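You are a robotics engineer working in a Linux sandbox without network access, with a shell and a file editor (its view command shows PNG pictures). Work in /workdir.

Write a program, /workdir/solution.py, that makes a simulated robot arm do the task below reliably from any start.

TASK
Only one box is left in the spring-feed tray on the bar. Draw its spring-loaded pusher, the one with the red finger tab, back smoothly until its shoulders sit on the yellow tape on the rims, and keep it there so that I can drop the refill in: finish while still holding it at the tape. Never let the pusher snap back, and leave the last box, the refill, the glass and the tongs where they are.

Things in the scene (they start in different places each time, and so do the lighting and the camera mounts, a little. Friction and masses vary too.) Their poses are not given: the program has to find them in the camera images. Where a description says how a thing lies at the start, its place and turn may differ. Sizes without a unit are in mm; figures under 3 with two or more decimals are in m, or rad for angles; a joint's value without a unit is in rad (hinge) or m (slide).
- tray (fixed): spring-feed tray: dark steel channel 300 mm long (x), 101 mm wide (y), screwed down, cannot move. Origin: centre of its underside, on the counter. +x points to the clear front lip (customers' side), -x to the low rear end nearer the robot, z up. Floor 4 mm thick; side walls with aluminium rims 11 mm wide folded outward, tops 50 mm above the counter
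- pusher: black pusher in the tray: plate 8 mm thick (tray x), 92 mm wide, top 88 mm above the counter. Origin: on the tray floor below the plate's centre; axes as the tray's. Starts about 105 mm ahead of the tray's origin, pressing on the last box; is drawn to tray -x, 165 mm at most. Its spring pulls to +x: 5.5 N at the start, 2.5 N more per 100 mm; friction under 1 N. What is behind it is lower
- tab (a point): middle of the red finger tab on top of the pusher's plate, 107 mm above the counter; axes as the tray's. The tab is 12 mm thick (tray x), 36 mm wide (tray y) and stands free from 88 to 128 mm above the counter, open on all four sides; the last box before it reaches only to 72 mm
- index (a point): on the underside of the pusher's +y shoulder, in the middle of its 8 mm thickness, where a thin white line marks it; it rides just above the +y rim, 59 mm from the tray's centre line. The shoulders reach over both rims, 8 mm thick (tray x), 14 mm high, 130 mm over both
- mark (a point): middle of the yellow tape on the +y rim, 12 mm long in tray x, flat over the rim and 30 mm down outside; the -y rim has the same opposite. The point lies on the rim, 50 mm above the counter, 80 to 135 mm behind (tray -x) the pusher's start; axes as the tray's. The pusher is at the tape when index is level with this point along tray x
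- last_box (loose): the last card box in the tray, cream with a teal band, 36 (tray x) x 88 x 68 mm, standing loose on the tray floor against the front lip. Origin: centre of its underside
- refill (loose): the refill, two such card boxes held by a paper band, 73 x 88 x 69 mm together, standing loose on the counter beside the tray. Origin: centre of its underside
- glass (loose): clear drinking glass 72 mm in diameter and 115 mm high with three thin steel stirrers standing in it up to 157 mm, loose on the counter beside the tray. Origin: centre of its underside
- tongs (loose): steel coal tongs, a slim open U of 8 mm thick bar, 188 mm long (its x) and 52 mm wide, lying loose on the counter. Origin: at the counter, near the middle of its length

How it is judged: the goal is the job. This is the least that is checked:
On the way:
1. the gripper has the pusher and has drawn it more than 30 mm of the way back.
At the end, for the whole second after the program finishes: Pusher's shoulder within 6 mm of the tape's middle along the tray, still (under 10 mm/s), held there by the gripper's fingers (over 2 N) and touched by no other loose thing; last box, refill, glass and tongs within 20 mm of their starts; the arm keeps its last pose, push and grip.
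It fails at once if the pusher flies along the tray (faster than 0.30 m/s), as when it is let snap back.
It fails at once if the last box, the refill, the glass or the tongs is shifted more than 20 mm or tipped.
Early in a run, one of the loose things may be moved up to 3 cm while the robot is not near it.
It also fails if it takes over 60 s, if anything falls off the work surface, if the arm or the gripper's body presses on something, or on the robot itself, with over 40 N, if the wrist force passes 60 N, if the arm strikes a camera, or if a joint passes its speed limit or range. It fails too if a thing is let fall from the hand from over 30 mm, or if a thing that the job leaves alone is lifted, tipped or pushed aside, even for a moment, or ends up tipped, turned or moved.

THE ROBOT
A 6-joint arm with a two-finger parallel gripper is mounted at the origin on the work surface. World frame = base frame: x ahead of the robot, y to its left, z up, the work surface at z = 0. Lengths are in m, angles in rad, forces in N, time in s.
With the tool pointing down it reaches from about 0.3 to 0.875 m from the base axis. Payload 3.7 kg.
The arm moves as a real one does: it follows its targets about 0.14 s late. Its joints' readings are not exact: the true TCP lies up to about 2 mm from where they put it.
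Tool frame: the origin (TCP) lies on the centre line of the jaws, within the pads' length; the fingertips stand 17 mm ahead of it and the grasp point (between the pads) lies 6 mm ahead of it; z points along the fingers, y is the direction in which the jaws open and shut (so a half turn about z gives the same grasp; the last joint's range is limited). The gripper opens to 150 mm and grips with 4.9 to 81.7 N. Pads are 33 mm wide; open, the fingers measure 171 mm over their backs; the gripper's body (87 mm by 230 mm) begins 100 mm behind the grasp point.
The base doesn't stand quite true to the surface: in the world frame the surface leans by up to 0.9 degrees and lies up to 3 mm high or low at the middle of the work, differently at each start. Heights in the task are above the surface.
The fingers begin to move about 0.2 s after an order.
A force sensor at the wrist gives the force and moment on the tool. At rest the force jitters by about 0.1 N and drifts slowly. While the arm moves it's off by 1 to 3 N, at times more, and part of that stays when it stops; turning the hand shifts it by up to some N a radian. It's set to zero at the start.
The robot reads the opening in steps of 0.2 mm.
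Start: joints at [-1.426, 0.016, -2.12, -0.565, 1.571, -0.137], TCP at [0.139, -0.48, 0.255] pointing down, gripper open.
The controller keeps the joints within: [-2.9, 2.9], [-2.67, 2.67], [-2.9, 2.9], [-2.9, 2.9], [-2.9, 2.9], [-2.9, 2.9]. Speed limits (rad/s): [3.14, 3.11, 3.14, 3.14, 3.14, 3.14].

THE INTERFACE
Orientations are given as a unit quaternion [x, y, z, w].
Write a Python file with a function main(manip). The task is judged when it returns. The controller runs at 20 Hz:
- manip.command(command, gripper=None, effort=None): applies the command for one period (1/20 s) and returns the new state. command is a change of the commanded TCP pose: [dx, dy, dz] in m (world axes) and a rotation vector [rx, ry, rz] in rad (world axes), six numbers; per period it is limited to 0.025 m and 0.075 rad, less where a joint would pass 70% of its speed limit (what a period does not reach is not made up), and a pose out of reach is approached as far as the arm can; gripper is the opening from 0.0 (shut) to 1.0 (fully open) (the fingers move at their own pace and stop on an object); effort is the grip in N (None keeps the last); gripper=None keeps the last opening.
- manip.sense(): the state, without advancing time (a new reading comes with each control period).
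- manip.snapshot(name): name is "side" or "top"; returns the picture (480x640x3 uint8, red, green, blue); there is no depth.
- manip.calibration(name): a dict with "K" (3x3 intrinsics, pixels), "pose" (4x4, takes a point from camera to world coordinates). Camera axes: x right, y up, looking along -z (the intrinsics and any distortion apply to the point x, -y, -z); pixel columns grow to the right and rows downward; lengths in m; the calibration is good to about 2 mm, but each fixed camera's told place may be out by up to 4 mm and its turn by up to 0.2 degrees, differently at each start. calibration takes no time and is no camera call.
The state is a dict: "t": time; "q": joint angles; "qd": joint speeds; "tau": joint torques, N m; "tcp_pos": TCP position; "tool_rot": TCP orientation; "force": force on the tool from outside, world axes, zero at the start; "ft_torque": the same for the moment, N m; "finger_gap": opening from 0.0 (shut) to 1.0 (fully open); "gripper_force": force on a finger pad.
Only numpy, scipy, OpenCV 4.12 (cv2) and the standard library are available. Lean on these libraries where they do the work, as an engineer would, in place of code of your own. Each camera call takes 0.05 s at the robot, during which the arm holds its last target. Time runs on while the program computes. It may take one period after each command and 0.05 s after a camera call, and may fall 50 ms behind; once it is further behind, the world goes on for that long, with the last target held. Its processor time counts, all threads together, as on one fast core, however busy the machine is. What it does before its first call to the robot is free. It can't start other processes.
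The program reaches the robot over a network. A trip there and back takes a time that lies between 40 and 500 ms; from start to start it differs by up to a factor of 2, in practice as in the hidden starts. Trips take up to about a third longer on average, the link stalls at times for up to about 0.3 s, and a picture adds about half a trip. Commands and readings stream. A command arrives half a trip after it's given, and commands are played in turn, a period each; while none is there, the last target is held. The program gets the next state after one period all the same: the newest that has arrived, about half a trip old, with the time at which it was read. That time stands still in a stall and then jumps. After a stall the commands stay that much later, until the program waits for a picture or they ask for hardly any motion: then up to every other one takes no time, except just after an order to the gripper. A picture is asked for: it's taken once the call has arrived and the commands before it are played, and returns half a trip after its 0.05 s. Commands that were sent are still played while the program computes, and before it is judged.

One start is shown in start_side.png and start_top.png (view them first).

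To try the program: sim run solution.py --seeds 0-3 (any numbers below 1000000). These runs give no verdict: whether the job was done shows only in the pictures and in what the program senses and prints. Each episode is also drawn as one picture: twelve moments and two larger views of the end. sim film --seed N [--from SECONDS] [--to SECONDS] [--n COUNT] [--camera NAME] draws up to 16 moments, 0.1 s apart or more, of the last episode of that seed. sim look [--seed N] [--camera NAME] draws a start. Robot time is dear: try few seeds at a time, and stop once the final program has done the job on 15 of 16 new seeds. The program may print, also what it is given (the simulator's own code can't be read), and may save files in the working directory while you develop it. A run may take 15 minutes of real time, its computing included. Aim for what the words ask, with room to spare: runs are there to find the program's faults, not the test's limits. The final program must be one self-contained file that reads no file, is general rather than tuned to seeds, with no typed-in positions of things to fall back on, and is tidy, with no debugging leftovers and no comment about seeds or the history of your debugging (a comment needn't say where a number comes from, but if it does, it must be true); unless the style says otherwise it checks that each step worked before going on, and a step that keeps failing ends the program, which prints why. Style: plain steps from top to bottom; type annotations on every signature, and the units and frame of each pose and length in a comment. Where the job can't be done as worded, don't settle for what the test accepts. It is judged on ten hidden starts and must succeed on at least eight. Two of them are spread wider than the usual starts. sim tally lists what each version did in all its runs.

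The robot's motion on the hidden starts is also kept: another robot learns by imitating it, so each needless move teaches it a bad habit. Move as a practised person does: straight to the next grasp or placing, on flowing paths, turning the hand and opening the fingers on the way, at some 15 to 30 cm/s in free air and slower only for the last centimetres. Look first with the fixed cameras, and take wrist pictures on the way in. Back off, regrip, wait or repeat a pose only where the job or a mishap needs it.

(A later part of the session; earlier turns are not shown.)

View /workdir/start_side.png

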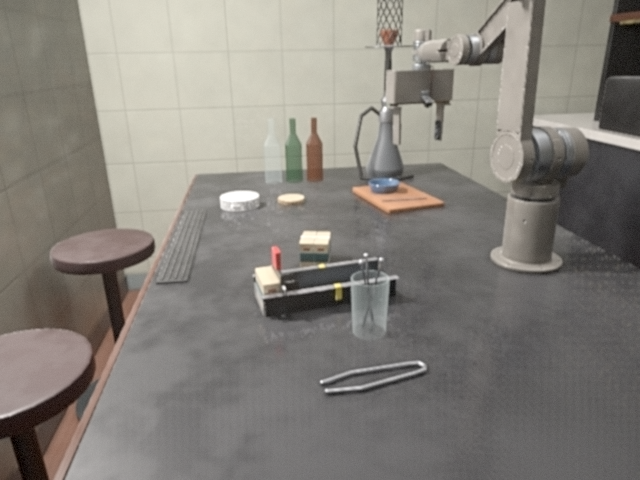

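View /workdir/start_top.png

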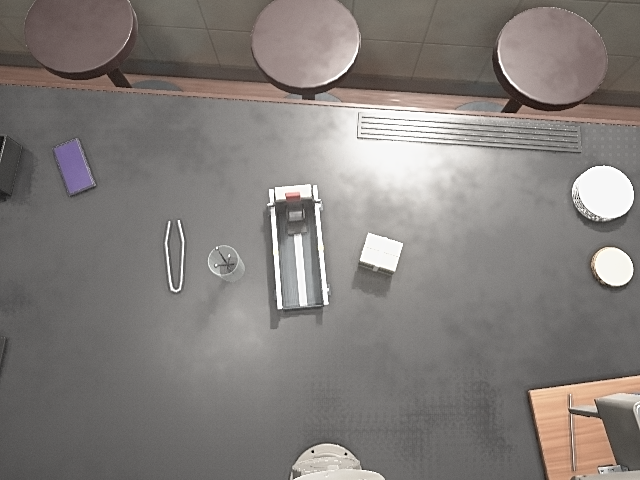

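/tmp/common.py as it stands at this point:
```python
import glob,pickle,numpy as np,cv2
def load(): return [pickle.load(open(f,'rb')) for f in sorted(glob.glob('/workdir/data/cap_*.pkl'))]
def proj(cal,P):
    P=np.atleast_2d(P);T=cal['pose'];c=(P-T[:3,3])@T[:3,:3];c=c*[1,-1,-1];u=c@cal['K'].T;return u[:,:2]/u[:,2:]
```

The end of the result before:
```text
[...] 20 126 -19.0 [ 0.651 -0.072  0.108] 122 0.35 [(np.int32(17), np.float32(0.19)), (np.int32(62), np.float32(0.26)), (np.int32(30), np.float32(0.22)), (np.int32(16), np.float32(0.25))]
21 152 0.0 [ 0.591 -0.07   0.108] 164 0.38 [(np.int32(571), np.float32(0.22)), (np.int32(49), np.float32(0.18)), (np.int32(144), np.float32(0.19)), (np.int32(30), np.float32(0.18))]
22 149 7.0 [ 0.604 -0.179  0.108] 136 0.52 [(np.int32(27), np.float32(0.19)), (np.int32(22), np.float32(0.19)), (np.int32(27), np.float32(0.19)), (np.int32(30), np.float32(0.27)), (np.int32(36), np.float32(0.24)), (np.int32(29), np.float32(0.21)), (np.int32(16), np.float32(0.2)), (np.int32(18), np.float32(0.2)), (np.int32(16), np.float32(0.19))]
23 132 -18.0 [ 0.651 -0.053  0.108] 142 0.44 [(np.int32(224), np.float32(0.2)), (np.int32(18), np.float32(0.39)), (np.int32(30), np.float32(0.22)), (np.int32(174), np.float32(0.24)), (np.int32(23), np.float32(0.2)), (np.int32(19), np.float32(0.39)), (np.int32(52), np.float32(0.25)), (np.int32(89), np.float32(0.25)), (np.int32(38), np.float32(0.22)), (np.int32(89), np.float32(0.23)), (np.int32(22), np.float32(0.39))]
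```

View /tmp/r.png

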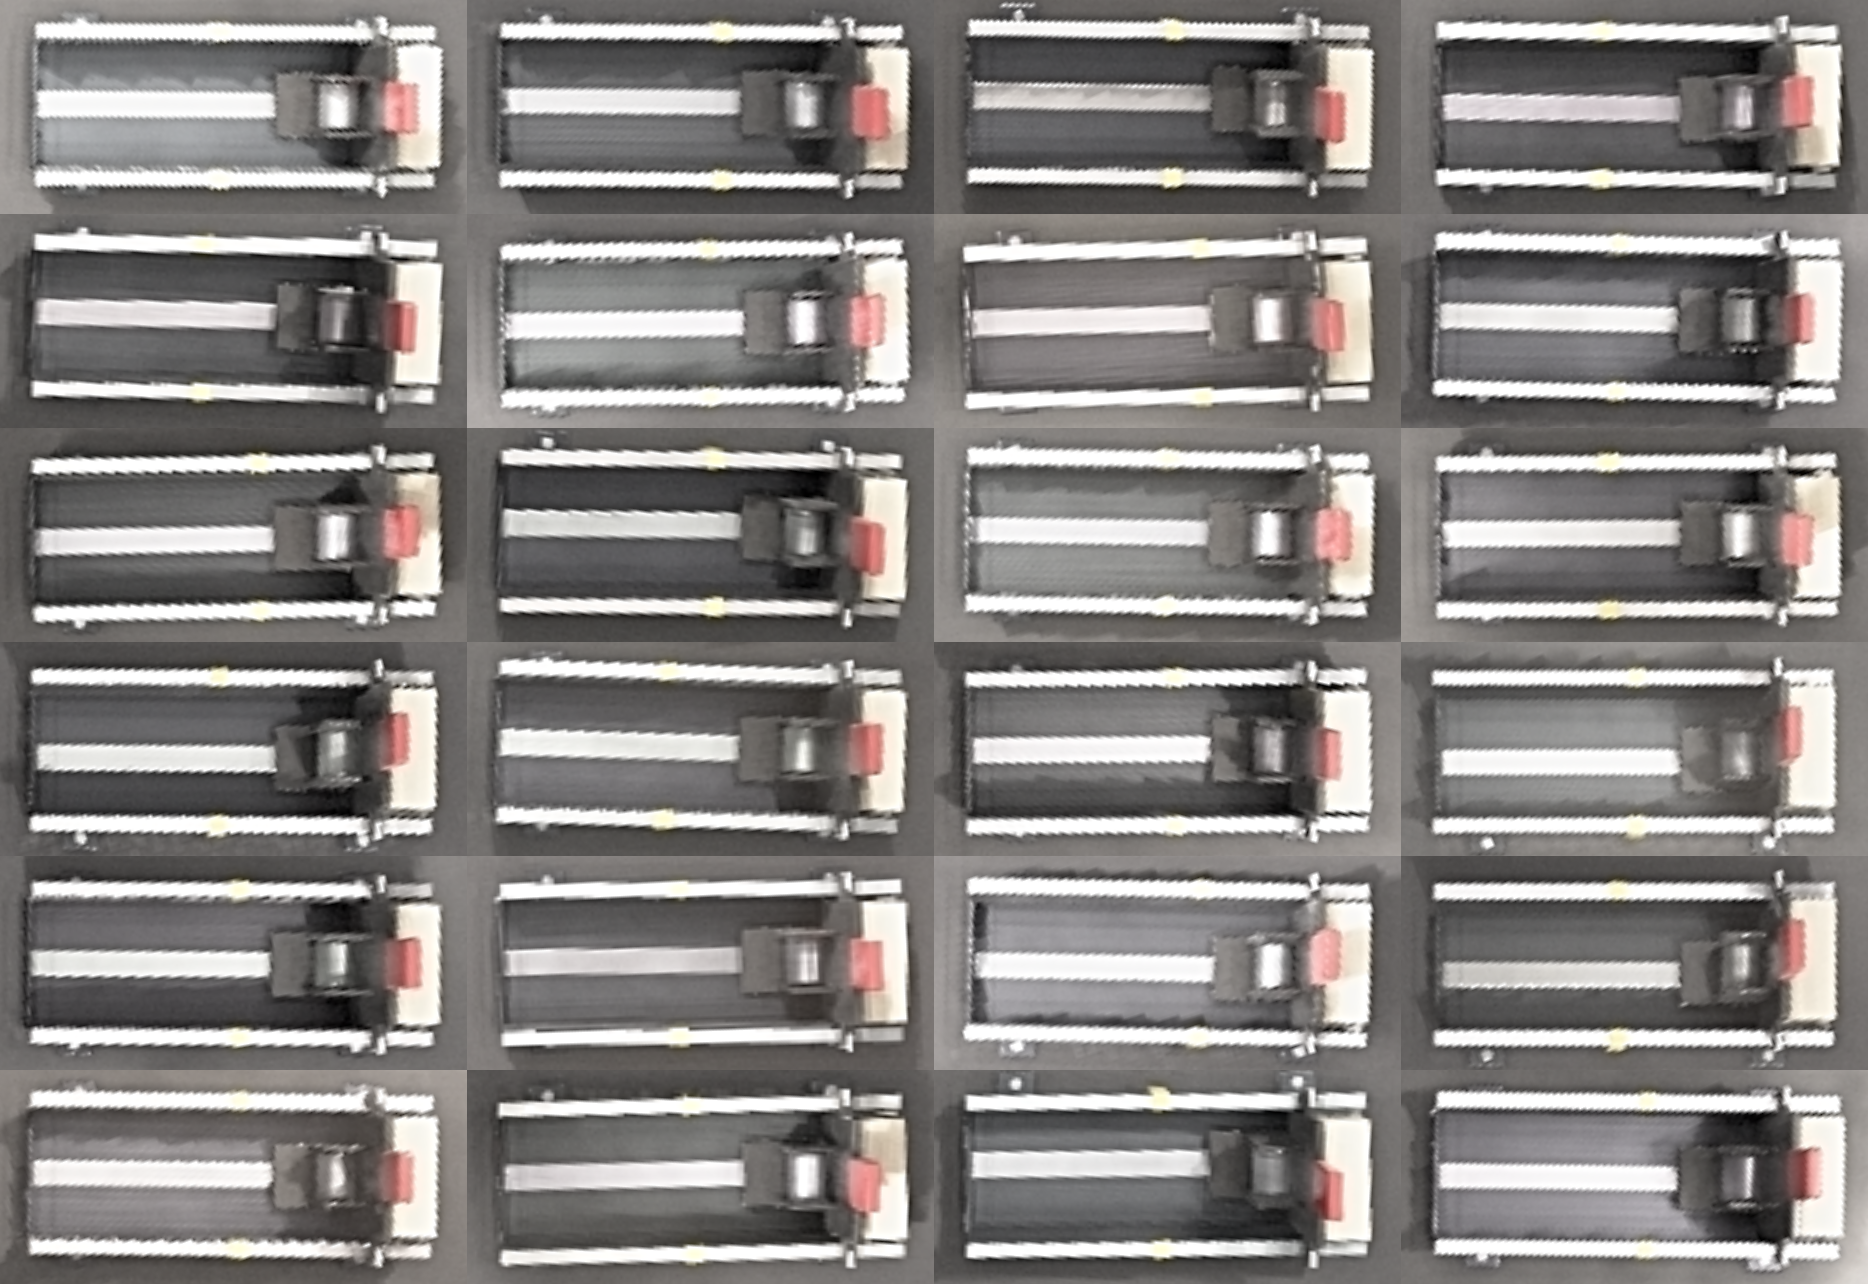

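```bash
cd /tmp; cat > v2.py <<'E'
from v1 import *
from scipy import stats
def peak(v,ax):
    k=int(np.clip(np.argmax(v),1,len(v)-2));a,b,c=v[k-1:k+2];den=a-2*b+c
    return ax[k]+(np.clip(0.5*(a-c)/den,-1,1) if den<0 else 0)*(ax[1]-ax[0])
def yel(im):
    f=im.astype(np.float32);return np.minimum(f[...,0],f[...,1])-f[...,2]
def coarse(d):
    im=d['top'];cal=d['top_cal'];r=red(im)
    n,l,st,c=cv2.connectedComponentsWithStats((r>0.15).astype(np.uint8))
    g=im.astype(np.float32).mean(2);res=[]
    for k in range(1,n):
        if not 25<st[k,4]<400: continue
        o=back(cal,c[k],.108)
        for yaw in np.radians(np.arange(-40,40,1.)):
            v=samp(cal,g,grid(o,yaw,np.linspace(-.24,-.02,30),np.array([-.068,-.056,-.044,.044,.056,.068]),.05))
            s=min(np.median(v[1]-np.maximum(v[0],v[2])),np.median(v[4]-np.maximum(v[3],v[5])))
            res.append((s,yaw,k,o))
    return max(res,key=lambda a:a[0])
out=[];tiles=[];acc=[];poses=[]
for i,d in enumerate(D):
    s,yaw,k,o=coarse(d);o0=o.copy()
    im=d['top'];cal=d['top_cal'];g=im.astype(np.float32).mean(2)
    for it in range(2):
        xs=np.arange(-.245,-.015,.002);ys=np.arange(-.012,.0121,.0005);L=[]
        for sg in (-1,1):
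            v=samp(cal,g,grid(o,yaw,xs,sg*.055+ys,.05));dv=ndi.gaussian_filter(v,(2,1),order=(1,0))
            c=np.array([(peak(dv[:,j],ys)+peak(-dv[:,j],ys))/2 for j in range(len(xs))])
            w=np.median([(-peak(dv[:,j],ys)+peak(-dv[:,j],ys)) for j in range(len(xs))])
            L.append(stats.theilslopes(c,xs,method='joint')[:2])
        L=np.array(L);o=o+L[:,1].mean()*np.array([-np.sin(yaw),np.cos(yaw),0]);yaw+=L[:,0].mean()
    half=.055+(L[1,1]-L[0,1]-.13*(L[1,0]-L[0,0]))/2
    ends=[];sh=[];tp=[]
    for sg in (-1,1):
        for e,sn in ((-.255,1),(.045,-1)):
            xs=e+np.arange(-.012,.012,.0005)
            v=samp(cal,g,grid(o,yaw,xs,sg*.055+np.linspace(-.003,.003,7),.05)).mean(0)
            ends.append(peak(sn*ndi.gaussian_filter1d(v,2,order=1),xs)-e)
        xs=np.arange(-.012,.012,.0005)
        v=samp(cal,g,grid(o,yaw,xs,sg*np.linspace(.062,.065,4),.064)).mean(0);sh.append(peak(ndi.gaussian_filter1d(v,4),xs))
        xs=np.arange(-.16,-.06,.0005)
        v=samp(cal,yel(im),grid(o,yaw,xs,sg*.055+np.linspace(-.004,.004,9),.05)).mean(0);v=ndi.gaussian_filter1d(v,8);tp.append((peak(v,xs),v.max()-np.median(v)))
    e=np.mean(ends);tp=np.array(tp)
    ex=np.array([np.cos(yaw),np.sin(yaw),0]);ey=np.array([-ex[1],ex[0],0])
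    # side
    sc=d['side_cal'];sr=red(d['side']);u=proj(sc,o)[0].astype(int)
    win=sr[u[1]-20:u[1]+20,u[0]-16:u[0]+16];f=d['side'].astype(np.float32)[u[1]-20:u[1]+20,u[0]-16:u[0]+16]
    a=f[...,0]-f[...,1]-np.abs(f[...,1]-f[...,2]);m=win>0.4*win.max();lab,n=ndi.label(m);m=lab==lab.flat[win.argmax()]
    cy,cx=ndi.center_of_mass(m);uv=[u[0]-16+cx,u[1]-20+cy]
    p=back(sc,uv,0.);C=sc['pose'][:3,3];t=((o-C)@ey)/((p-C)@ey);ps=C+t*(p-C)
    st=[]
    for y,z in ((np.linspace(-.059,-.051,5),.05),(np.linspace(.051,.059,5),.05)):
        v=samp(sc,yel(d['side']),grid(ps,yaw,xs,y,z+ps[2]-.108)).mean(0);v=ndi.gaussian_filter1d(v,8);st.append((peak(v,xs),v.max()-np.median(v)))
    P=np.stack([ps+xs[:,None]*ex+.061*ey+[0,0,z-.108] for z in np.linspace(.025,.045,7)])
    v=samp(sc,yel(d['side']),P).mean(0);v=ndi.gaussian_filter1d(v,8);st.append((peak(v,xs),v.max()-np.median(v)));st=np.array(st)
    f=lambda a:np.round(np.array(a)*1000,1)
    print(i,'dyaw',np.degrees(L[0,0]-L[1,0]).round(2),'half',f(half),f(w),'dy',f((o-o0)@ey),'e',f(e),f(np.array(ends)-e),'sh',f(np.array(sh)-e),'tape',f(tp[:,0]-e),tp[:,1].round(),'| side dx,z',f((ps-o)@ex-e),f(ps[2]),f(st[:,0]-(tp[:,0].mean()-e)),st[:,1].round())
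    acc.append(samp(cal,im,grid(o+e*ex,yaw,np.arange(-.28,.07,.00025),np.arange(.08,-.08,-.00025),.05)))
    poses.append((o+e*ex,yaw,ps,tp[:,0].mean()-e))
cv2.imwrite('/tmp/r.png',np.mean(acc,0)[...,::-1]);pickle.dump(poses,open('poses.pkl','wb'))
E
python3 v2.py
```

```text
0 dyaw 0.22 half 55.2 11.6 dy 0.1 e 0.8 [ 0.6 -0.4  0.  -0.3] sh [1.6 0.4] tape [-115.8 -115.8] [7. 7.] | side dx,z 4.9 106.2 [-2.6 -3.7 -1.4] [35. 68. 81.]
1 dyaw 0.05 half 55.4 10.9 dy 0.1 e 0.3 [-0.5  0.6 -0.6  0.5] sh [1.4 1.6] tape [-88.8 -88.9] [29. 28.] | side dx,z 2.4 102.6 [-0.6 -0.8 -1.8] [30. 63. 72.]
2 dyaw 0.17 half 55.2 11.5 dy 1.1 e 0.3 [ 0.4 -0.3 -0.1 -0. ] sh [1.  0.7] tape [-101.3 -101.1] [34. 32.] | side dx,z 0.6 102.8 [-0.1 -0.1 -0.4] [30. 61. 92.]
3 dyaw 0.03 half 55.0 12.0 dy 0.3 e 1.1 [ 0.8 -0.3 -0.3 -0.2] sh [0.4 1.1] tape [-130.3 -130.4] [26. 19.] | side dx,z 3.8 107.1 [-1.7 -2.2 -2.9] [41. 70. 59.]
4 dyaw 0.07 half 55.0 12.0 dy -0.2 e 0.4 [-0.4  0.1 -0.6  0.9] sh [  1.9 -12.4] tape [-129.5 -128.7] [23. 19.] | side dx,z 1.8 108.1 [ 0.1 -0.3  0.5] [43. 31. 42.]
5 dyaw 0.06 half 55.2 10.9 dy -0.1 e 1.1 [-1.   1.  -0.4  0.4] sh [1.2 1.8] tape [-99.7 -99.9] [11. 21.] | side dx,z 2.7 110.0 [-0.7 -0.5 -1. ] [36. 40. 46.]
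6 dyaw 0.03 half 55.3 11.6 dy 0.5 e -1.1 [-1.2  0.9 -1.   1.3] sh [  2.2 -10.9] tape [-78.5 -78.4] [24. 22.] | side dx,z -1.8 114.4 [-1.8 -1.1 -1.8] [36. 43. 46.]
7 dyaw 0.1 half 55.1 12.0 dy 0.5 e 0.7 [-1.   0.4 -0.9  1.4] sh [1.2 1.5] tape [-118.6 -118. ] [16. 15.] | side dx,z 4.2 107.8 [-0.2 -0.3  0.1] [34. 68. 89.]
8 dyaw 0.13 half 55.3 10.7 dy -0.1 e -0.1 [-0.7  0.3 -0.1  0.5] sh [1.8 1. ] tape [-85.5 -85.3] [19. 22.] | side dx,z 1.4 110.4 [-2.6 -2.6 -2.3] [32. 45. 41.]
9 dyaw 0.18 half 55.3 11.4 dy 0.3 e 0.1 [ 0.3 -0.3  0.3 -0.3] sh [1.3 0.7] tape [-94.4 -94.8] [29. 27.] | side dx,z -0.1 97.5 [-1.1 -1.8 -0.8] [25. 53. 63.]
10 dyaw 0.1 half 55.1 11.8 dy 0.2 e -0.5 [-0.1  0.  -0.4  0.4] sh [0.9 1.1] tape [-104.8 -104.6] [12. 13.] | side dx,z 8.1 106.5 [-1.2 -1.8 -3.4] [24. 31. 26.]
11 dyaw -0.08 half 55.1 10.7 dy -0.1 e 1.2 [-0.1  0.1  0.2 -0.2] sh [0.7 0.8] tape [-125.4 -125.8] [37. 29.] | side dx,z 11.6 110.2 [-1.  -1.2 -0.9] [26. 24. 43.]
12 dyaw -0.07 half 55.1 11.1 dy -2.4 e -1.7 [-0.5  0.5 -0.4  0.4] sh [1.9 1.6] tape [-114.8 -114.6] [26. 26.] | side dx,z 3.5 105.9 [0.4 0.4 0.4] [10. 23. 25.]
13 dyaw 0.1 half 55.4 10.8 dy -0.8 e -1.6 [-0.1  0.1 -0.5  0.4] sh [1.3 1.6] tape [-129.6 -129.4] [28. 22.] | side dx,z -2.1 109.7 [-1.4 -1.9 -2.9] [21. 35. 25.]
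14 dyaw 0.0 half 55.1 10.8 dy -1.0 e -0.8 [-0.4  0.6 -0.5  0.2] sh [1.8 1. ] tape [-99.  -98.9] [14. 18.] | side dx,z 4.1 103.5 [-0.4 -0.2  1.7] [33. 65. 57.]
15 dyaw -0.01 half 55.3 10.8 dy -1.5 e -1.4 [-0.1  0.3 -0.2 -0.1] sh [2.  1.5] tape [-102.7 -102.5] [21. 17.] | side dx,z 1.5 107.0 [-1.8 -2.5 -2.8] [42. 32. 18.]
16 dyaw -0.14 half 55.3 10.3 dy -0.9 e -1.3 [-0.3  1.1 -0.2 -0.6] sh [2.2 1.8] tape [-99.7 -99.8] [21. 24.] | side dx,z 5.8 103.7 [-1.  -0.9 -1.7] [13. 32. 11.]
17 dyaw 0.01 half 55.2 10.9 dy 1.3 e 0.5 [-0.5  0.6 -0.4  0.2] sh [0.7 1.2] tape [-121.7 -120.9] [18. 14.] | side dx,z 4.5 111.9 [-1.  -1.1 -1.1] [36. 37. 49.]
18 dyaw -0.14 half 55.1 11.7 dy -1.5 e -0.7 [-1.3  0.6 -0.6  1.2] sh [1.2 1.3] tape [-80.3 -79.8] [12.  6.] | side dx,z -1.4 110.0 [-1.3 -0.7 -0.6] [32. 55. 58.]
19 dyaw -0.07 half 55.0 12.2 dy -1.2 e -0.7 [ 0.2 -0.1  0.1 -0.2] sh [1.2 1.1] tape [-117.5 -117. ] [32. 28.] | side dx,z 2.5 107.4 [ 1.4  1.8 -1.4] [23. 21. 19.]
20 dyaw 0.13 half 55.4 11.8 dy 0.3 e -2.1 [-0.5  0.5 -0.9  0.8] sh [2.1 2.1] tape [-99.2 -98.9] [22. 17.] | side dx,z -6.1 105.4 [-1.9  0.2 -0.9] [29. 54.  8.]
21 dyaw -0.03 half 55.5 10.2 dy 0.2 e 0.6 [-1.5  1.1 -0.9  1.3] sh [1.5 0.5] tape [-111.4 -111.6] [18. 14.] | side dx,z 2.1 108.7 [-0.  -0.3  0. ] [17. 20. 11.]
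22 dyaw 0.16 half 55.2 11.4 dy 1.9 e -0.9 [-0.2 -0.   0.4 -0.2] sh [1.3 1. ] tape [-109.5 -109.5] [23. 26.] | side dx,z 4.7 106.3 [-1.9 -1.8 -0.8] [29. 34. 29.]
23 dyaw 0.09 half 55.1 12.0 dy -0.2 e 2.2 [-1.2  1.5 -1.4  1.2] sh [-14.2   2. ] tape [-99.1 -98.8] [18. 20.] | side dx,z 0.1 110.3 [0.8 0.5 0.5] [39. 53. 43.]
[ WARN:0@2.856] global loadsave.cpp:1063 imwrite_ Unsupported depth image for selected encoder is fallbacked to CV_8U.
```

```bash
cd /workdir; cat > solution.py <<'E'
"""Draw the spring-feed tray's pusher back to the yellow tape and hold it there.

The hand pinches the red tab by its two narrow sides and leans back towards the robot, which leaves
the gap for the refill open from above. The stroke is measured from pusher to tape within each
picture, so the cameras' mounting errors cancel.

Units: m, rad, N, s. World frame = robot base. "Pusher frame": the tray's axes (x to the front lip,
z up), with its origin on the counter below the middle of the pusher at its start.
"""
from dataclasses import dataclass
from typing import Any

import cv2
import numpy as np
from scipy import ndimage, stats
from scipy.interpolate import BPoly
from scipy.spatial.transform import Rotation, Slerp

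# The tray (m, pusher frame).
RIM_Y, RIM_Z = 0.055, 0.050                  # centre line of a rim's top
RIM_ENDS_X = (-0.255, 0.045)                 # rear and front end of the rims
SHOULDER_TIP_Y, SHOULDER_Z = 0.0635, 0.064   # top of a shoulder, where it overhangs the rim
TAB_Z, TAB_WIDTH = 0.108, 0.036              # middle of the tab's free part; its size along y
STROKE_RANGE = (0.070, 0.145)                # where the tape is looked for, behind the pusher
UP = np.array([0.0, 0.0, 1.0])


class StepFailed(Exception):
    """A step did not work; the message says why."""


@dataclass
class View:
    """One picture from a fixed camera, with its calibration."""
    rgb: np.ndarray    # float32, rows x columns x 3
    K: np.ndarray      # intrinsics, pixels
    pose: np.ndarray   # camera to world, m

    def project(self, points: np.ndarray) -> np.ndarray:
        """Pixels (column, row) of world points (m)."""
        rays = ((points - self.pose[:3, 3]) @ self.pose[:3, :3] * [1, -1, -1]) @ self.K.T
        return rays[..., :2] / rays[..., 2:]

    def on_plane(self, pixel: np.ndarray, point: np.ndarray, normal: np.ndarray) -> np.ndarray:
        """World point (m) at which a pixel's ray meets the plane through a world point (m)."""
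        eye = self.pose[:3, 3]
        ray = self.pose[:3, :3] @ (np.linalg.solve(self.K, [*pixel, 1.0]) * [1, -1, -1])
        return eye + ray * ((point - eye) @ normal) / (ray @ normal)

    def sample(self, channel: np.ndarray, points: np.ndarray) -> np.ndarray:
        """Values of a one-channel image at a 2-D grid of world points (m)."""
        return cv2.remap(channel, self.project(points).astype(np.float32), None, cv2.INTER_LINEAR)

    def brightness(self) -> np.ndarray:
        return cv2.cvtColor(self.rgb, cv2.COLOR_RGB2GRAY)

    def redness(self) -> np.ndarray:
        """Share of pure red in each pixel; low for orange, brown and cream."""
        r, g, b = cv2.split(self.rgb)
        return (r - np.maximum(g, b) - np.abs(g - b)) / (r + 20)

    def yellowness(self) -> np.ndarray:
        """Grey levels of pure yellow in each pixel."""
        r, g, b = cv2.split(self.rgb)
        return np.minimum(r, g) - b


@dataclass
class Frame:
    """The pusher frame as one camera sees it."""
    origin: np.ndarray   # world, m
    yaw: float           # tray x from world x, rad

    @property
    def ahead(self) -> np.ndarray:
        return np.array([np.cos(self.yaw), np.sin(self.yaw), 0.0])

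    @property
    def left(self) -> np.ndarray:
        return np.array([-np.sin(self.yaw), np.cos(self.yaw), 0.0])

    def grid(self, xs: np.ndarray, ys: np.ndarray | float, zs: np.ndarray | float) -> np.ndarray:
        """World points (m): a column for each x, a row for each (y, z), all m in this frame."""
        rows = np.outer(ys, self.left) + np.outer(zs, UP)
        return self.origin + rows[:, None] + np.outer(xs, self.ahead)


def look(manip: Any, name: str) -> View:
    calibration = manip.calibration(name)
    return View(manip.snapshot(name).astype(np.float32), np.array(calibration["K"]), np.array(calibration["pose"]))


def peak(values: np.ndarray, places: np.ndarray) -> float:
    """Place (m) of a smooth profile's maximum."""
    return float(places[np.argmax(values)])


def find_tray(top: View) -> Frame:
    """Rough pusher frame: the red patch that has two bright rims running back from it."""
    _, _, sizes, centres = cv2.connectedComponentsWithStats((top.redness() > 0.15).astype(np.uint8))
    grey = top.brightness()
    xs = np.linspace(-0.24, -0.02, 24)                                        # m, pusher frame
    ys = np.add.outer([-RIM_Y, RIM_Y], [-0.012, 0.0, 0.012]).ravel()          # m: beside, on, beside each rim
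    best, best_contrast = None, 40.0                                          # grey levels
    for area, centre in zip(sizes[1:, cv2.CC_STAT_AREA], centres[1:]):
        if not 30 < area < 400:
            continue
        origin = top.on_plane(centre, TAB_Z * UP, UP) - TAB_Z * UP
        frames = [Frame(origin, yaw) for yaw in np.radians(np.arange(-75, 75, 1.5))]
        points = np.vstack([frame.grid(xs, ys, RIM_Z) for frame in frames])
        rims = top.sample(grey, points).reshape(len(frames), 2, 3, len(xs))
        contrast = np.median(rims[:, :, 1] - np.maximum(rims[:, :, 0], rims[:, :, 2]), axis=2).min(axis=1)
        if contrast.max() > best_contrast:
            best, best_contrast = frames[contrast.argmax()], contrast.max()
    if best is None:
        raise StepFailed("no red tab between two rims in the top picture")
    return best


def fit_tray(top: View, frame: Frame) -> Frame:
    """Refine the pusher frame: y and yaw from the rims' edges, x from the shoulders and the rims' ends."""
    grey = top.brightness()
    near = np.arange(-0.011, 0.011, 0.00025)    # m, search range about an expected place
    xs = np.arange(-0.245, -0.015, 0.003)       # m, pusher frame
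    for _ in range(2):
        lines = []
        for side in (-1, 1):
            strip = top.sample(grey, frame.grid(xs, side * RIM_Y + near, RIM_Z))
            edges = ndimage.gaussian_filter(strip, (4, 1), order=(1, 0))
            middles = (near[edges.argmax(axis=0)] + near[edges.argmin(axis=0)]) / 2
            line = stats.theilslopes(middles, xs, method="joint")
            inliers = np.abs(middles - line.intercept - line.slope * xs) < 0.0015
            lines.append(np.polyfit(xs[inliers], middles[inliers], 1))
        turn, shift = np.mean(lines, axis=0)
        frame = Frame(frame.origin + shift * frame.left, frame.yaw + turn)

    ends, shoulders = [], []    # m, each an estimate of the pusher's x in the frame so far
    across = np.linspace(-0.0015, 0.0015, 4)
    for side in (-1, 1):
        for end_x, rising in zip(RIM_ENDS_X, (1, -1)):
            strip = top.sample(grey, frame.grid(end_x + near, side * RIM_Y + 2 * across, RIM_Z))
            ends.append(peak(rising * ndimage.gaussian_filter1d(strip.mean(axis=0), 4, order=1), near))
        strip = top.sample(grey, frame.grid(near, side * SHOULDER_TIP_Y + across, SHOULDER_Z))
        shoulders.append(peak(ndimage.gaussian_filter1d(strip.mean(axis=0), 8), near))
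    return Frame(frame.origin + np.median([np.median(ends), *shoulders]) * frame.ahead, frame.yaw)


def find_tab(side: View, frame: Frame, back: float) -> np.ndarray | None:
    """World point (m) of the middle of the red seen from the side, about `back` m behind the pusher's start."""
    expected = frame.origin - back * frame.ahead + TAB_Z * UP
    corner = np.round(side.project(expected)).astype(int) - [14, 20]
    window = side.redness()[corner[1]:corner[1] + 41, corner[0]:corner[0] + 29]
    if window.size == 0 or window.max() < 0.15:
        return None
    labels, _ = ndimage.label(window > 0.4 * window.max())
    row, column = ndimage.center_of_mass(labels == labels.flat[window.argmax()])
    return side.on_plane(corner + [column, row], frame.origin, frame.left)


def find_tape(view: View, frame: Frame, ys: np.ndarray | float, zs: np.ndarray | float) -> float | None:
    """Distance (m) from the pusher back to the tape, along the strip at ys, zs (m, pusher frame)."""
    backs = np.arange(STROKE_RANGE[0] - 0.02, STROKE_RANGE[1] + 0.02, 0.00025)
    profile = view.sample(view.yellowness(), frame.grid(-backs, ys, zs)).mean(axis=0)
    smooth = ndimage.gaussian_filter1d(profile, 16)
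    flank = 56   # samples: just clear of the tape
    band = smooth[flank:-flank] - np.maximum(smooth[:-2 * flank], smooth[2 * flank:])
    if band.max() < 3:
        return None
    centre = flank + band.argmax()
    around = slice(centre - 16, centre + 17)
    return peak(smooth[around], backs[around])
E
cat > probe.py <<'E'
import pickle,time
exec(open('/workdir/solution.py').read())
def main(manip):
    s=manip.sense(); top=look(manip,'top'); side=look(manip,'side')
    f=fit_tray(top,find_tray(top)); tab=find_tab(side,f,0)
    st=np.mean([find_tape(top,f,sg*RIM_Y+np.linspace(-.004,.004,5),RIM_Z) for sg in (-1,1)])
    o=f.origin+0.5*((tab-f.origin)@f.ahead)*f.ahead
    lean=np.radians(20); z=np.sin(lean)*f.ahead-np.cos(lean)*UP; y=-f.left
    Rg=Rotation.from_matrix(np.c_[np.cross(y,z),y,z]); goal=o-0.009*f.ahead+0.115*UP
    p=s['tcp_pos'].copy(); Rc=Rotation.from_quat(s['tool_rot']); log=[]
    def go(q,Rn=None,g=None,e=None,tag=''):
        nonlocal p,Rc
        Rn=Rc if Rn is None else Rn
        s=manip.command(np.r_[q-p,(Rn*Rc.inv()).as_rotvec()],g,e); p=q.copy();Rc=Rn; log.append((tag,p.copy(),s)); return s
    hover=goal-z*0.15
    B=BPoly(np.array([p,(p+hover)/2,hover,hover,goal-z*.05,goal])[:,None],[0,1]); u=np.linspace(0,1,400);P=B(u);L=np.r_[0,np.cumsum(np.linalg.norm(np.diff(P,axis=0),axis=1))]
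    sl=Slerp([0,1],Rotation.concatenate([Rc,Rg])); N=80
    for k in range(1,N+1):
        a=k/N;a=a**3*(10-15*a+6*a*a); go(B(np.interp(a*L[-1],L,u)),sl(min(1,a/0.85)),0.47,10,'app')
    for k in range(14): go(p,tag='wait')
    for k in range(30): s=go(p,g=0.,e=10,tag='close')
    sg=np.sign(s['force']@f.left); e=(s['finger_gap']*.15-.036)/2
    for k in range(5): go(p+sg*e/5*f.left,tag='centre')
    for k in range(15): go(p,tag='centre')
    for k in range(15): go(p,g=0.,e=35,tag='grip')
    for d in (f.left,-f.left,UP,-UP):
        for k in range(14): go(p+(0.001*d if k==0 else 0),tag='step')
    p0=p.copy();N=36
    for k in range(1,N+1):
        a=k/N;a=a**3*(10-15*a+6*a*a); go(p0-a*st*f.ahead,tag='pull')
    for k in range(20): go(p,tag='hold')
    i1=manip.snapshot('side');i2=manip.snapshot('top')
    for k in range(40): go(p,tag='hold2')
    i3=manip.snapshot('side')
    pickle.dump(dict(log=log,ahead=f.ahead,left=f.left,goal=goal,st=st,im=[i1,i2,i3],cal=manip.calibration('side'),tab=tab),open(f'/workdir/data/probe_{time.time_ns()}.pkl','wb'))
E
sim run probe.py --seeds 11; cat > /tmp/pl.py <<'E'
import glob,pickle,numpy as np,sys,cv2
np.set_printoptions(precision=1,suppress=True,linewidth=200)
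d=pickle.load(open(sorted(glob.glob('/workdir/data/probe_*'))[-1],'rb'));M=np.array([d['ahead'],d['left'],[0,0,1]])
for k,(tag,p,s) in enumerate(d['log']):
    if k%2==0 and (tag!='app' or k%8==0) and (tag!='hold2' or k%8==0): print(tag,round(s['t'],2),M@(p-d['goal'])*1e3,M@(s['tcp_pos']-d['goal'])*1e3,'F',M@s['force'],'gap',round(s['finger_gap']*150,1),round(s['gripper_force'],1),s['q'].round(2).tolist() if tag in('app','hold2') else '')
print(d['st'])
E
python3 /tmp/pl.py
```

```text
seed 11: ran (18.32 s)
  peaks (forces smoothed over 0.04 s; joint_speed as a share of its limit): {'wrist_N': 16.56, 'joint_speed': 0.3}
seed 11 drawn, picture: /workdir/pics/film_25_11.png
1 run
app 0.53 [-235.  -468.8  140.3] [-235.  -468.8  140.4] F [ 0.   0.2 -0.1] gap 149.9 0.0 [-1.43, 0.02, -2.12, -0.56, 1.57, -0.14]
app 0.93 [-232.4 -462.1  140.3] [-235.  -468.8  140.6] F [-0.  -0.4 -0.2] gap 139.1 0.0 [-1.43, 0.02, -2.12, -0.56, 1.57, -0.14]
app 1.33 [-219.9 -430.2  140.3] [-230.2 -456.9  140.6] F [-0.1 -0.5  0.1] gap 73.2 0.0 [-1.41, -0.0, -2.14, -0.58, 1.58, -0.14]
app 1.73 [-194.9 -366.5  140.4] [-214.7 -417.6  140.6] F [ 0.2 -0.2  0.4] gap 70.5 0.0 [-1.34, -0.06, -2.22, -0.62, 1.59, -0.15]
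app 2.13 [-159.3 -276.   140.2] [-186.9 -347.   140.8] F [ 0.4 -0.5  0.6] gap 70.5 0.0 [-1.21, -0.14, -2.33, -0.7, 1.61, -0.14]
app 2.53 [-117.6 -171.5  138.1] [-149.5 -252.3  140.5] F [-0.4 -0.8  1.3] gap 70.5 0.0 [-1.0, -0.19, -2.43, -0.82, 1.63, -0.1]
app 2.93 [-74.2 -70.9 127.4] [-107.1 -147.2  138.6] F [ 0.3 -0.7  1.4] gap 70.5 0.0 [-0.73, -0.15, -2.5, -1.02, 1.61, -0.03]
app 3.33 [-33.   -7.5  82.6] [-65.  -52.7 123.7] F [0.7 0.3 0.2] gap 70.5 0.0 [-0.49, 0.03, -2.51, -1.28, 1.58, 0.03]
app 3.73 [-10.2  -0.1  28. ] [-27.9  -3.4  70.2] F [-0.5  0.4  0.2] gap 70.5 0.0 [-0.38, 0.33, -2.5, -1.61, 1.57, 0.02]
app 4.13 [-1.2 -0.   3.4] [-8.2  0.9 21. ] F [-0.  -0.5 -0.7] gap 70.5 0.0 [-0.37, 0.54, -2.48, -1.8, 1.56, 0.02]
wait 4.53 [0. 0. 0.] [-0.8  0.7  2.5] F [-0.   0.4  0.2] gap 70.5 0.0 
wait 4.63 [0. 0. 0.] [-0.3  0.4  1.1] F [0.  0.  0.5] gap 70.5 0.0 
wait 4.73 [0. 0. 0.] [-0.   0.2  0.7] F [ 0.3 -0.1  0.3] gap 70.5 0.0 
wait 4.83 [0. 0. 0.] [0.1 0.  0.6] F [0.2 0.3 0.1] gap 70.5 0.0 
wait 4.92 [0. 0. 0.] [ 0.1 -0.1  0.6] F [0.1 0.  0.3] gap 70.5 0.0 
wait 5.03 [0. 0. 0.] [ 0.1 -0.1  0.4] F [0.2 0.2 0.1] gap 70.5 0.0 
wait 5.13 [0. 0. 0.] [ 0.1 -0.1  0.3] F [-0.   0.1  0.2] gap 70.5 0.0 
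close 5.23 [0. 0. 0.] [ 0.1 -0.1  0.3] F [0.2 0.1 0.3] gap 70.5 0.0 
close 5.33 [0. 0. 0.] [ 0.1 -0.1  0.2] F [ 0.1 -0.1  0.1] gap 70.5 0.0 
close 5.43 [0. 0. 0.] [ 0.1 -0.1  0.2] F [ 0.1 -0.3  0.3] gap 70.5 0.0 
close 5.53 [0. 0. 0.] [ 0.1 -0.1  0.2] F [ 0.1 -0.   0.4] gap 70.5 0.0 
close 5.62 [0. 0. 0.] [ 0.1 -0.1  0.2] F [0.2 0.2 0. ] gap 65.6 0.0 
close 5.73 [0. 0. 0.] [ 0.1 -0.1  0.2] F [-0.1 -0.   0.1] gap 47.1 0.0 
close 5.83 [0. 0. 0.] [0.1 0.9 0.2] F [ 1.5  5.9 -1.8] gap 36.0 9.9 
close 5.93 [0. 0. 0.] [0.1 0.9 0.2] F [ 0.7  6.5 -0.1] gap 36.0 10.0 
close 6.03 [0. 0. 0.] [0.1 0.9 0.2] F [ 0.6  6.4 -0.1] gap 36.0 10.0 
close 6.12 [0. 0. 0.] [0.1 0.9 0.2] F [ 0.8  6.5 -0.2] gap 36.0 10.0 
close 6.22 [0. 0. 0.] [0.1 0.9 0.2] F [ 0.8  6.7 -0.4] gap 36.0 10.0 
close 6.33 [0. 0. 0.] [0.1 0.9 0.2] F [ 0.7  6.4 -0.3] gap 36.0 10.0 
close 6.42 [0. 0. 0.] [0.1 0.9 0.2] F [ 0.6  6.7 -0.3] gap 36.0 10.0 
close 6.53 [0. 0. 0.] [0.1 0.9 0.2] F [ 0.3  6.5 -0.2] gap 36.0 10.0 
close 6.62 [0. 0. 0.] [0.1 0.9 0.2] F [ 0.5  6.6 -0. ] gap 36.0 10.0 
centre 6.73 [ 0. -0.  0.] [0.1 0.9 0.2] F [ 0.6  6.8 -0.1] gap 36.0 10.0 
centre 6.83 [ 0. -0.  0.] [0.1 0.9 0.2] F [0.4 6.6 0. ] gap 36.0 10.0 
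centre 6.93 [ 0. -0.  0.] [0.1 0.9 0.2] F [ 0.7  6.7 -0.1] gap 36.0 10.0 
centre 7.03 [ 0. -0.  0.] [0.1 0.9 0.2] F [ 0.7  6.5 -0.2] gap 36.0 10.0 
centre 7.12 [ 0. -0.  0.] [0.1 0.9 0.2] F [ 0.5  6.5 -0.1] gap 36.0 10.0 
centre 7.23 [ 0. -0.  0.] [0.1 0.9 0.2] F [ 0.6  6.4 -0.3] gap 36.0 10.0 
centre 7.33 [ 0. -0.  0.] [0.1 0.9 0.2] F [ 0.5  6.4 -0.3] gap 36.0 10.0 
centre 7.42 [ 0. -0.  0.] [0.1 0.9 0.2] F [ 0.5  6.7 -0.2] gap 36.0 10.0 
centre 7.53 [ 0. -0.  0.] [0.1 0.9 0.2] F [ 0.7  6.6 -0. ] gap 36.0 10.0 
centre 7.63 [ 0. -0.  0.] [0.1 0.9 0.2] F [0.4 6.6 0.1] gap 36.0 10.0 
grip 7.73 [ 0. -0.  0.] [0.1 0.9 0.2] F [ 0.7  6.6 -0.2] gap 36.0 10.0 
grip 7.83 [ 0. -0.  0.] [0.1 0.9 0.2] F [ 0.7  6.5 -0.1] gap 36.0 10.0 
grip 7.92 [ 0. -0.  0.] [0.1 0.9 0.2] F [ 0.6  6.4 -0.2] gap 35.8 35.0 
grip 8.03 [ 0. -0.  0.] [0.1 0.9 0.2] F [ 0.7  6.3 -0. ] gap 35.8 35.0 
grip 8.13 [ 0. -0.  0.] [0.1 0.9 0.2] F [ 0.7  6.4 -0.3] gap 35.8 35.0 
grip 8.23 [ 0. -0.  0.] [0.1 0.9 0.2] F [ 0.4  6.4 -0.1] gap 35.8 35.0 
grip 8.33 [ 0. -0.  0.] [0.1 0.9 0.2] F [ 0.7  6.5 -0.2] gap 35.8 35.0 
grip 8.43 [ 0. -0.  0.] [0.1 0.9 0.2] F [ 0.7  6.2 -0. ] gap 35.8 35.0 
step 8.53 [0. 1. 0.] [0.1 0.9 0.2] F [ 0.5  6.5 -0.2] gap 35.8 35.0 
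step 8.63 [0. 1. 0.] [0.1 0.9 0.2] F [ 0.7  6.4 -0.4] gap 35.8 35.0 
step 8.73 [0. 1. 0.] [0.1 0.9 0.2] F [ 0.4  4.9 -1.2] gap 35.8 35.0 
step 8.83 [0. 1. 0.] [0.1 1.  0.2] F [ 0.6  3.9 -0.9] gap 35.8 35.0 
step 8.93 [0. 1. 0.] [0.1 1.  0.2] F [ 0.9  3.7 -1.7] gap 35.8 35.0 
step 9.03 [0. 1. 0.] [0.1 1.  0.2] F [ 0.8  3.9 -2.4] gap 35.8 35.0 
step 9.12 [0. 1. 0.] [0.1 1.  0.2] F [ 1.2  3.6 -2.8] gap 35.8 35.0 
step 9.23 [ 0. -0.  0.] [0.1 1.  0.2] F [ 1.3  3.9 -3.3] gap 35.8 35.0 
step 9.33 [ 0. -0.  0.] [0.1 1.  0.2] F [ 1.5  4.1 -3.4] gap 35.8 35.0 
step 9.43 [ 0. -0.  0.] [0.1 1.  0.2] F [ 1.5  4.2 -3.4] gap 35.8 35.0 
step 9.53 [ 0. -0.  0.] [0.1 1.  0.2] F [ 0.5  5.6 -3. ] gap 35.8 35.0 
step 9.63 [ 0. -0.  0.] [0.1 1.  0.2] F [ 0.1  5.8 -2.8] gap 35.8 35.0 
step 9.73 [ 0. -0.  0.] [0.1 1.  0.2] F [ 0.1  5.6 -2.7] gap 35.8 35.0 
step 9.83 [ 0. -0.  0.] [0.1 1.  0.2] F [ 0.2  5.5 -2.4] gap 35.8 35.0 
step 9.93 [ 0. -0.  1.] [0.1 1.  0.2] F [-0.1  5.8 -2.7] gap 35.8 35.0 
step 10.03 [ 0. -0.  1.] [0.1 1.  0.2] F [ 0.3  5.5 -2.6] gap 35.8 35.0 
step 10.13 [ 0. -0.  1.] [0.1 1.  0.2] F [ 3.1  5.8 -2.4] gap 35.8 35.0 
step 10.22 [ 0. -0.  1.] [0.1 1.  0.2] F [ 5.4  5.6 -4.9] gap 35.8 35.0 
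step 10.33 [ 0. -0.  1.] [0.  1.  0.2] F [ 5.6  6.  -5.5] gap 35.8 35.0 
step 10.43 [ 0. -0.  1.] [0.  1.  0.2] F [ 5.5  5.9 -5.2] gap 35.8 35.0 
step 10.53 [ 0. -0.  1.] [0.  1.  0.2] F [ 5.5  5.9 -5.3] gap 35.8 35.0 
step 10.63 [ 0. -0.  0.] [0.  1.  0.2] F [ 5.7  5.8 -5.3] gap 35.8 35.0 
step 10.73 [ 0. -0.  0.] [0.  1.  0.2] F [ 5.8  5.9 -5.2] gap 35.8 35.0 
step 10.83 [ 0. -0.  0.] [0.1 1.  0.2] F [ 4.9  5.9 -3.4] gap 35.8 35.0 
step 10.93 [ 0. -0.  0.] [0.1 1.  0.2] F [-1.   5.6 -0.1] gap 35.8 35.0 
step 11.03 [ 0. -0.  0.] [0.1 1.  0.2] F [-3.4  5.6  1. ] gap 35.8 35.0 
step 11.13 [ 0. -0.  0.] [0.1 1.  0.2] F [-2.8  5.5  0.5] gap 35.8 35.0 
step 11.23 [ 0. -0.  0.] [0.1 1.  0.2] F [-3.   5.4  0.6] gap 35.8 35.0 
pull 11.32 [-0.2 -0.   0. ] [0.1 1.  0.2] F [-3.2  5.4  0.7] gap 35.8 35.0 
pull 11.43 [-1.5 -0.   0. ] [0.1 1.  0.2] F [-3.2  5.4  0.8] gap 35.8 35.0 
pull 11.52 [-4.5 -0.   0. ] [0.1 1.  0.2] F [-2.9  5.4  0.6] gap 35.8 35.0 
pull 11.63 [-9.7 -0.   0. ] [0.  1.  0.2] F [ 5.4  5.8 -5.5] gap 35.8 35.0 
pull 11.73 [-17.1  -0.    0. ] [-0.9  1.   0.2] F [ 6.7  6.1 -6.9] gap 35.8 35.0 
pull 11.82 [-26.5  -0.    0. ] [-3.4  1.   0.2] F [ 7.1  6.6 -5.2] gap 35.8 35.0 
pull 11.93 [-37.7  -0.    0. ] [-8.   0.9  0.2] F [ 6.7  7.8 -3.6] gap 35.8 35.0 
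pull 12.03 [-50.1  -0.    0. ] [-14.7   0.9   0.1] F [ 7.   9.3 -2.3] gap 35.8 35.0 
pull 12.12 [-63.2  -0.    0. ] [-22.9   0.9   0.1] F [ 7.5 10.5 -3.8] gap 35.8 35.0 
pull 12.22 [-76.2  -0.    0. ] [-34.9   0.9   0.1] F [ 7.8  9.5 -8. ] gap 35.8 35.0 
pull 12.32 [-88.7  -0.    0. ] [-47.1   0.8   0.1] F [ 8.2  9.4 -9.1] gap 35.8 35.0 
pull 12.42 [-99.9  -0.    0. ] [-58.8   0.8   0. ] F [ 8.1  9.6 -9.3] gap 35.8 35.0 
pull 12.53 [-109.3   -0.     0. ] [-72.8   0.8  -0. ] F [ 8.3  9.1 -8.9] gap 35.8 35.0 
pull 12.63 [-116.7   -0.     0. ] [-86.1   0.8  -0. ] F [ 8.6  9.9 -9.2] gap 35.8 35.0 
pull 12.73 [-121.9   -0.     0. ] [-97.3   0.8  -0. ] F [ 9.   9.8 -8.8] gap 35.8 35.0 
pull 12.83 [-124.9   -0.     0. ] [-106.7    0.8   -0. ] F [ 8.9 10.  -7.6] gap 35.8 35.0 
pull 12.93 [-126.2   -0.     0. ] [-114.2    0.8   -0. ] F [ 8.8 10.  -6.8] gap 35.8 35.0 
pull 13.03 [-126.4   -0.     0. ] [-119.4    0.8   -0. ] F [ 9.3  9.7 -5.8] gap 35.8 35.0 
hold 13.11 [-126.4   -0.     0. ] [-122.     0.8   -0. ] F [ 9.  10.2 -5.4] gap 35.8 35.0 
hold 13.23 [-126.4   -0.     0. ] [-124.2    0.8   -0. ] F [ 9.1 10.2 -6.7] gap 35.8 35.0 
hold 13.33 [-126.4   -0.     0. ] [-124.7    0.8    0. ] F [ 9.2 10.3 -7.8] gap 35.8 35.0 
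hold 13.43 [-126.4   -0.     0. ] [-124.8    0.8    0. ] F [ 9.4 10.2 -8.7] gap 35.8 35.0 
hold 13.53 [-126.4   -0.     0. ] [-124.8    0.8    0. ] F [ 9.3 10.2 -9. ] gap 35.8 35.0 
hold 13.62 [-126.4   -0.     0. ] [-124.8    0.8    0. ] F [ 9.1 10.3 -9.1] gap 35.8 35.0 
hold 13.73 [-126.4   -0.     0. ] [-124.8    0.8    0. ] F [ 9.5 10.2 -8.8] gap 35.8 35.0 
hold 13.83 [-126.4   -0.     0. ] [-124.8    0.8    0. ] F [ 9.1 10.  -8.9] gap 35.8 35.0 
hold 13.93 [-126.4   -0.     0. ] [-124.8    0.8    0. ] F [ 9.  10.4 -8.7] gap 35.8 35.0 
hold 14.03 [-126.4   -0.     0. ] [-124.8    0.8    0. ] F [ 9.1 10.2 -8.9] gap 35.8 35.0 
hold2 14.74 [-126.4   -0.     0. ] [-124.8    0.8    0. ] F [ 9.2 10.2 -9. ] gap 35.8 35.0 [-0.36, 0.76, -2.86, -2.39, 1.56, 0.03]
hold2 15.13 [-126.4   -0.     0. ] [-124.8    0.8    0. ] F [ 9.3 10.2 -8.8] gap 35.8 35.0 [-0.36, 0.76, -2.86, -2.39, 1.56, 0.03]
hold2 15.54 [-126.4   -0.     0. ] [-124.8    0.8    0. ] F [ 9.2 10.3 -8.8] gap 35.8 35.0 [-0.36, 0.76, -2.86, -2.39, 1.56, 0.03]
hold2 15.94 [-126.4   -0.     0. ] [-124.8    0.8    0. ] F [ 9.3 10.3 -8.8] gap 35.8 35.0 [-0.36, 0.76, -2.86, -2.39, 1.56, 0.03]
hold2 16.34 [-126.4   -0.     0. ] [-124.8    0.8    0. ] F [ 9.4 10.2 -9.2] gap 35.8 35.0 [-0.36, 0.76, -2.86, -2.39, 1.56, 0.03]
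0.12637500000000007
```

View /workdir/pics/film_25_11.png

```bash
cd /tmp; python3 -c "
from common import *
d=pickle.load(open(sorted(glob.glob('/workdir/data/probe_*'))[-1],'rb'))
u=proj(d['cal'],d['goal']-.1*d['ahead'])[0]
t=[cv2.resize(cv2.getRectSubPix(d['im'][k][...,::-1].copy(),(140,150),(u[0],u[1]-20)),None,fx=6,fy=6,interpolation=cv2.INTER_CUBIC) for k in (0,)]
t.append(cv2.resize(d['im'][1][150:450,230:510,::-1],None,fx=3,fy=3))
cv2.imwrite('a.png',np.hstack(t))"
```

View /tmp/a.png

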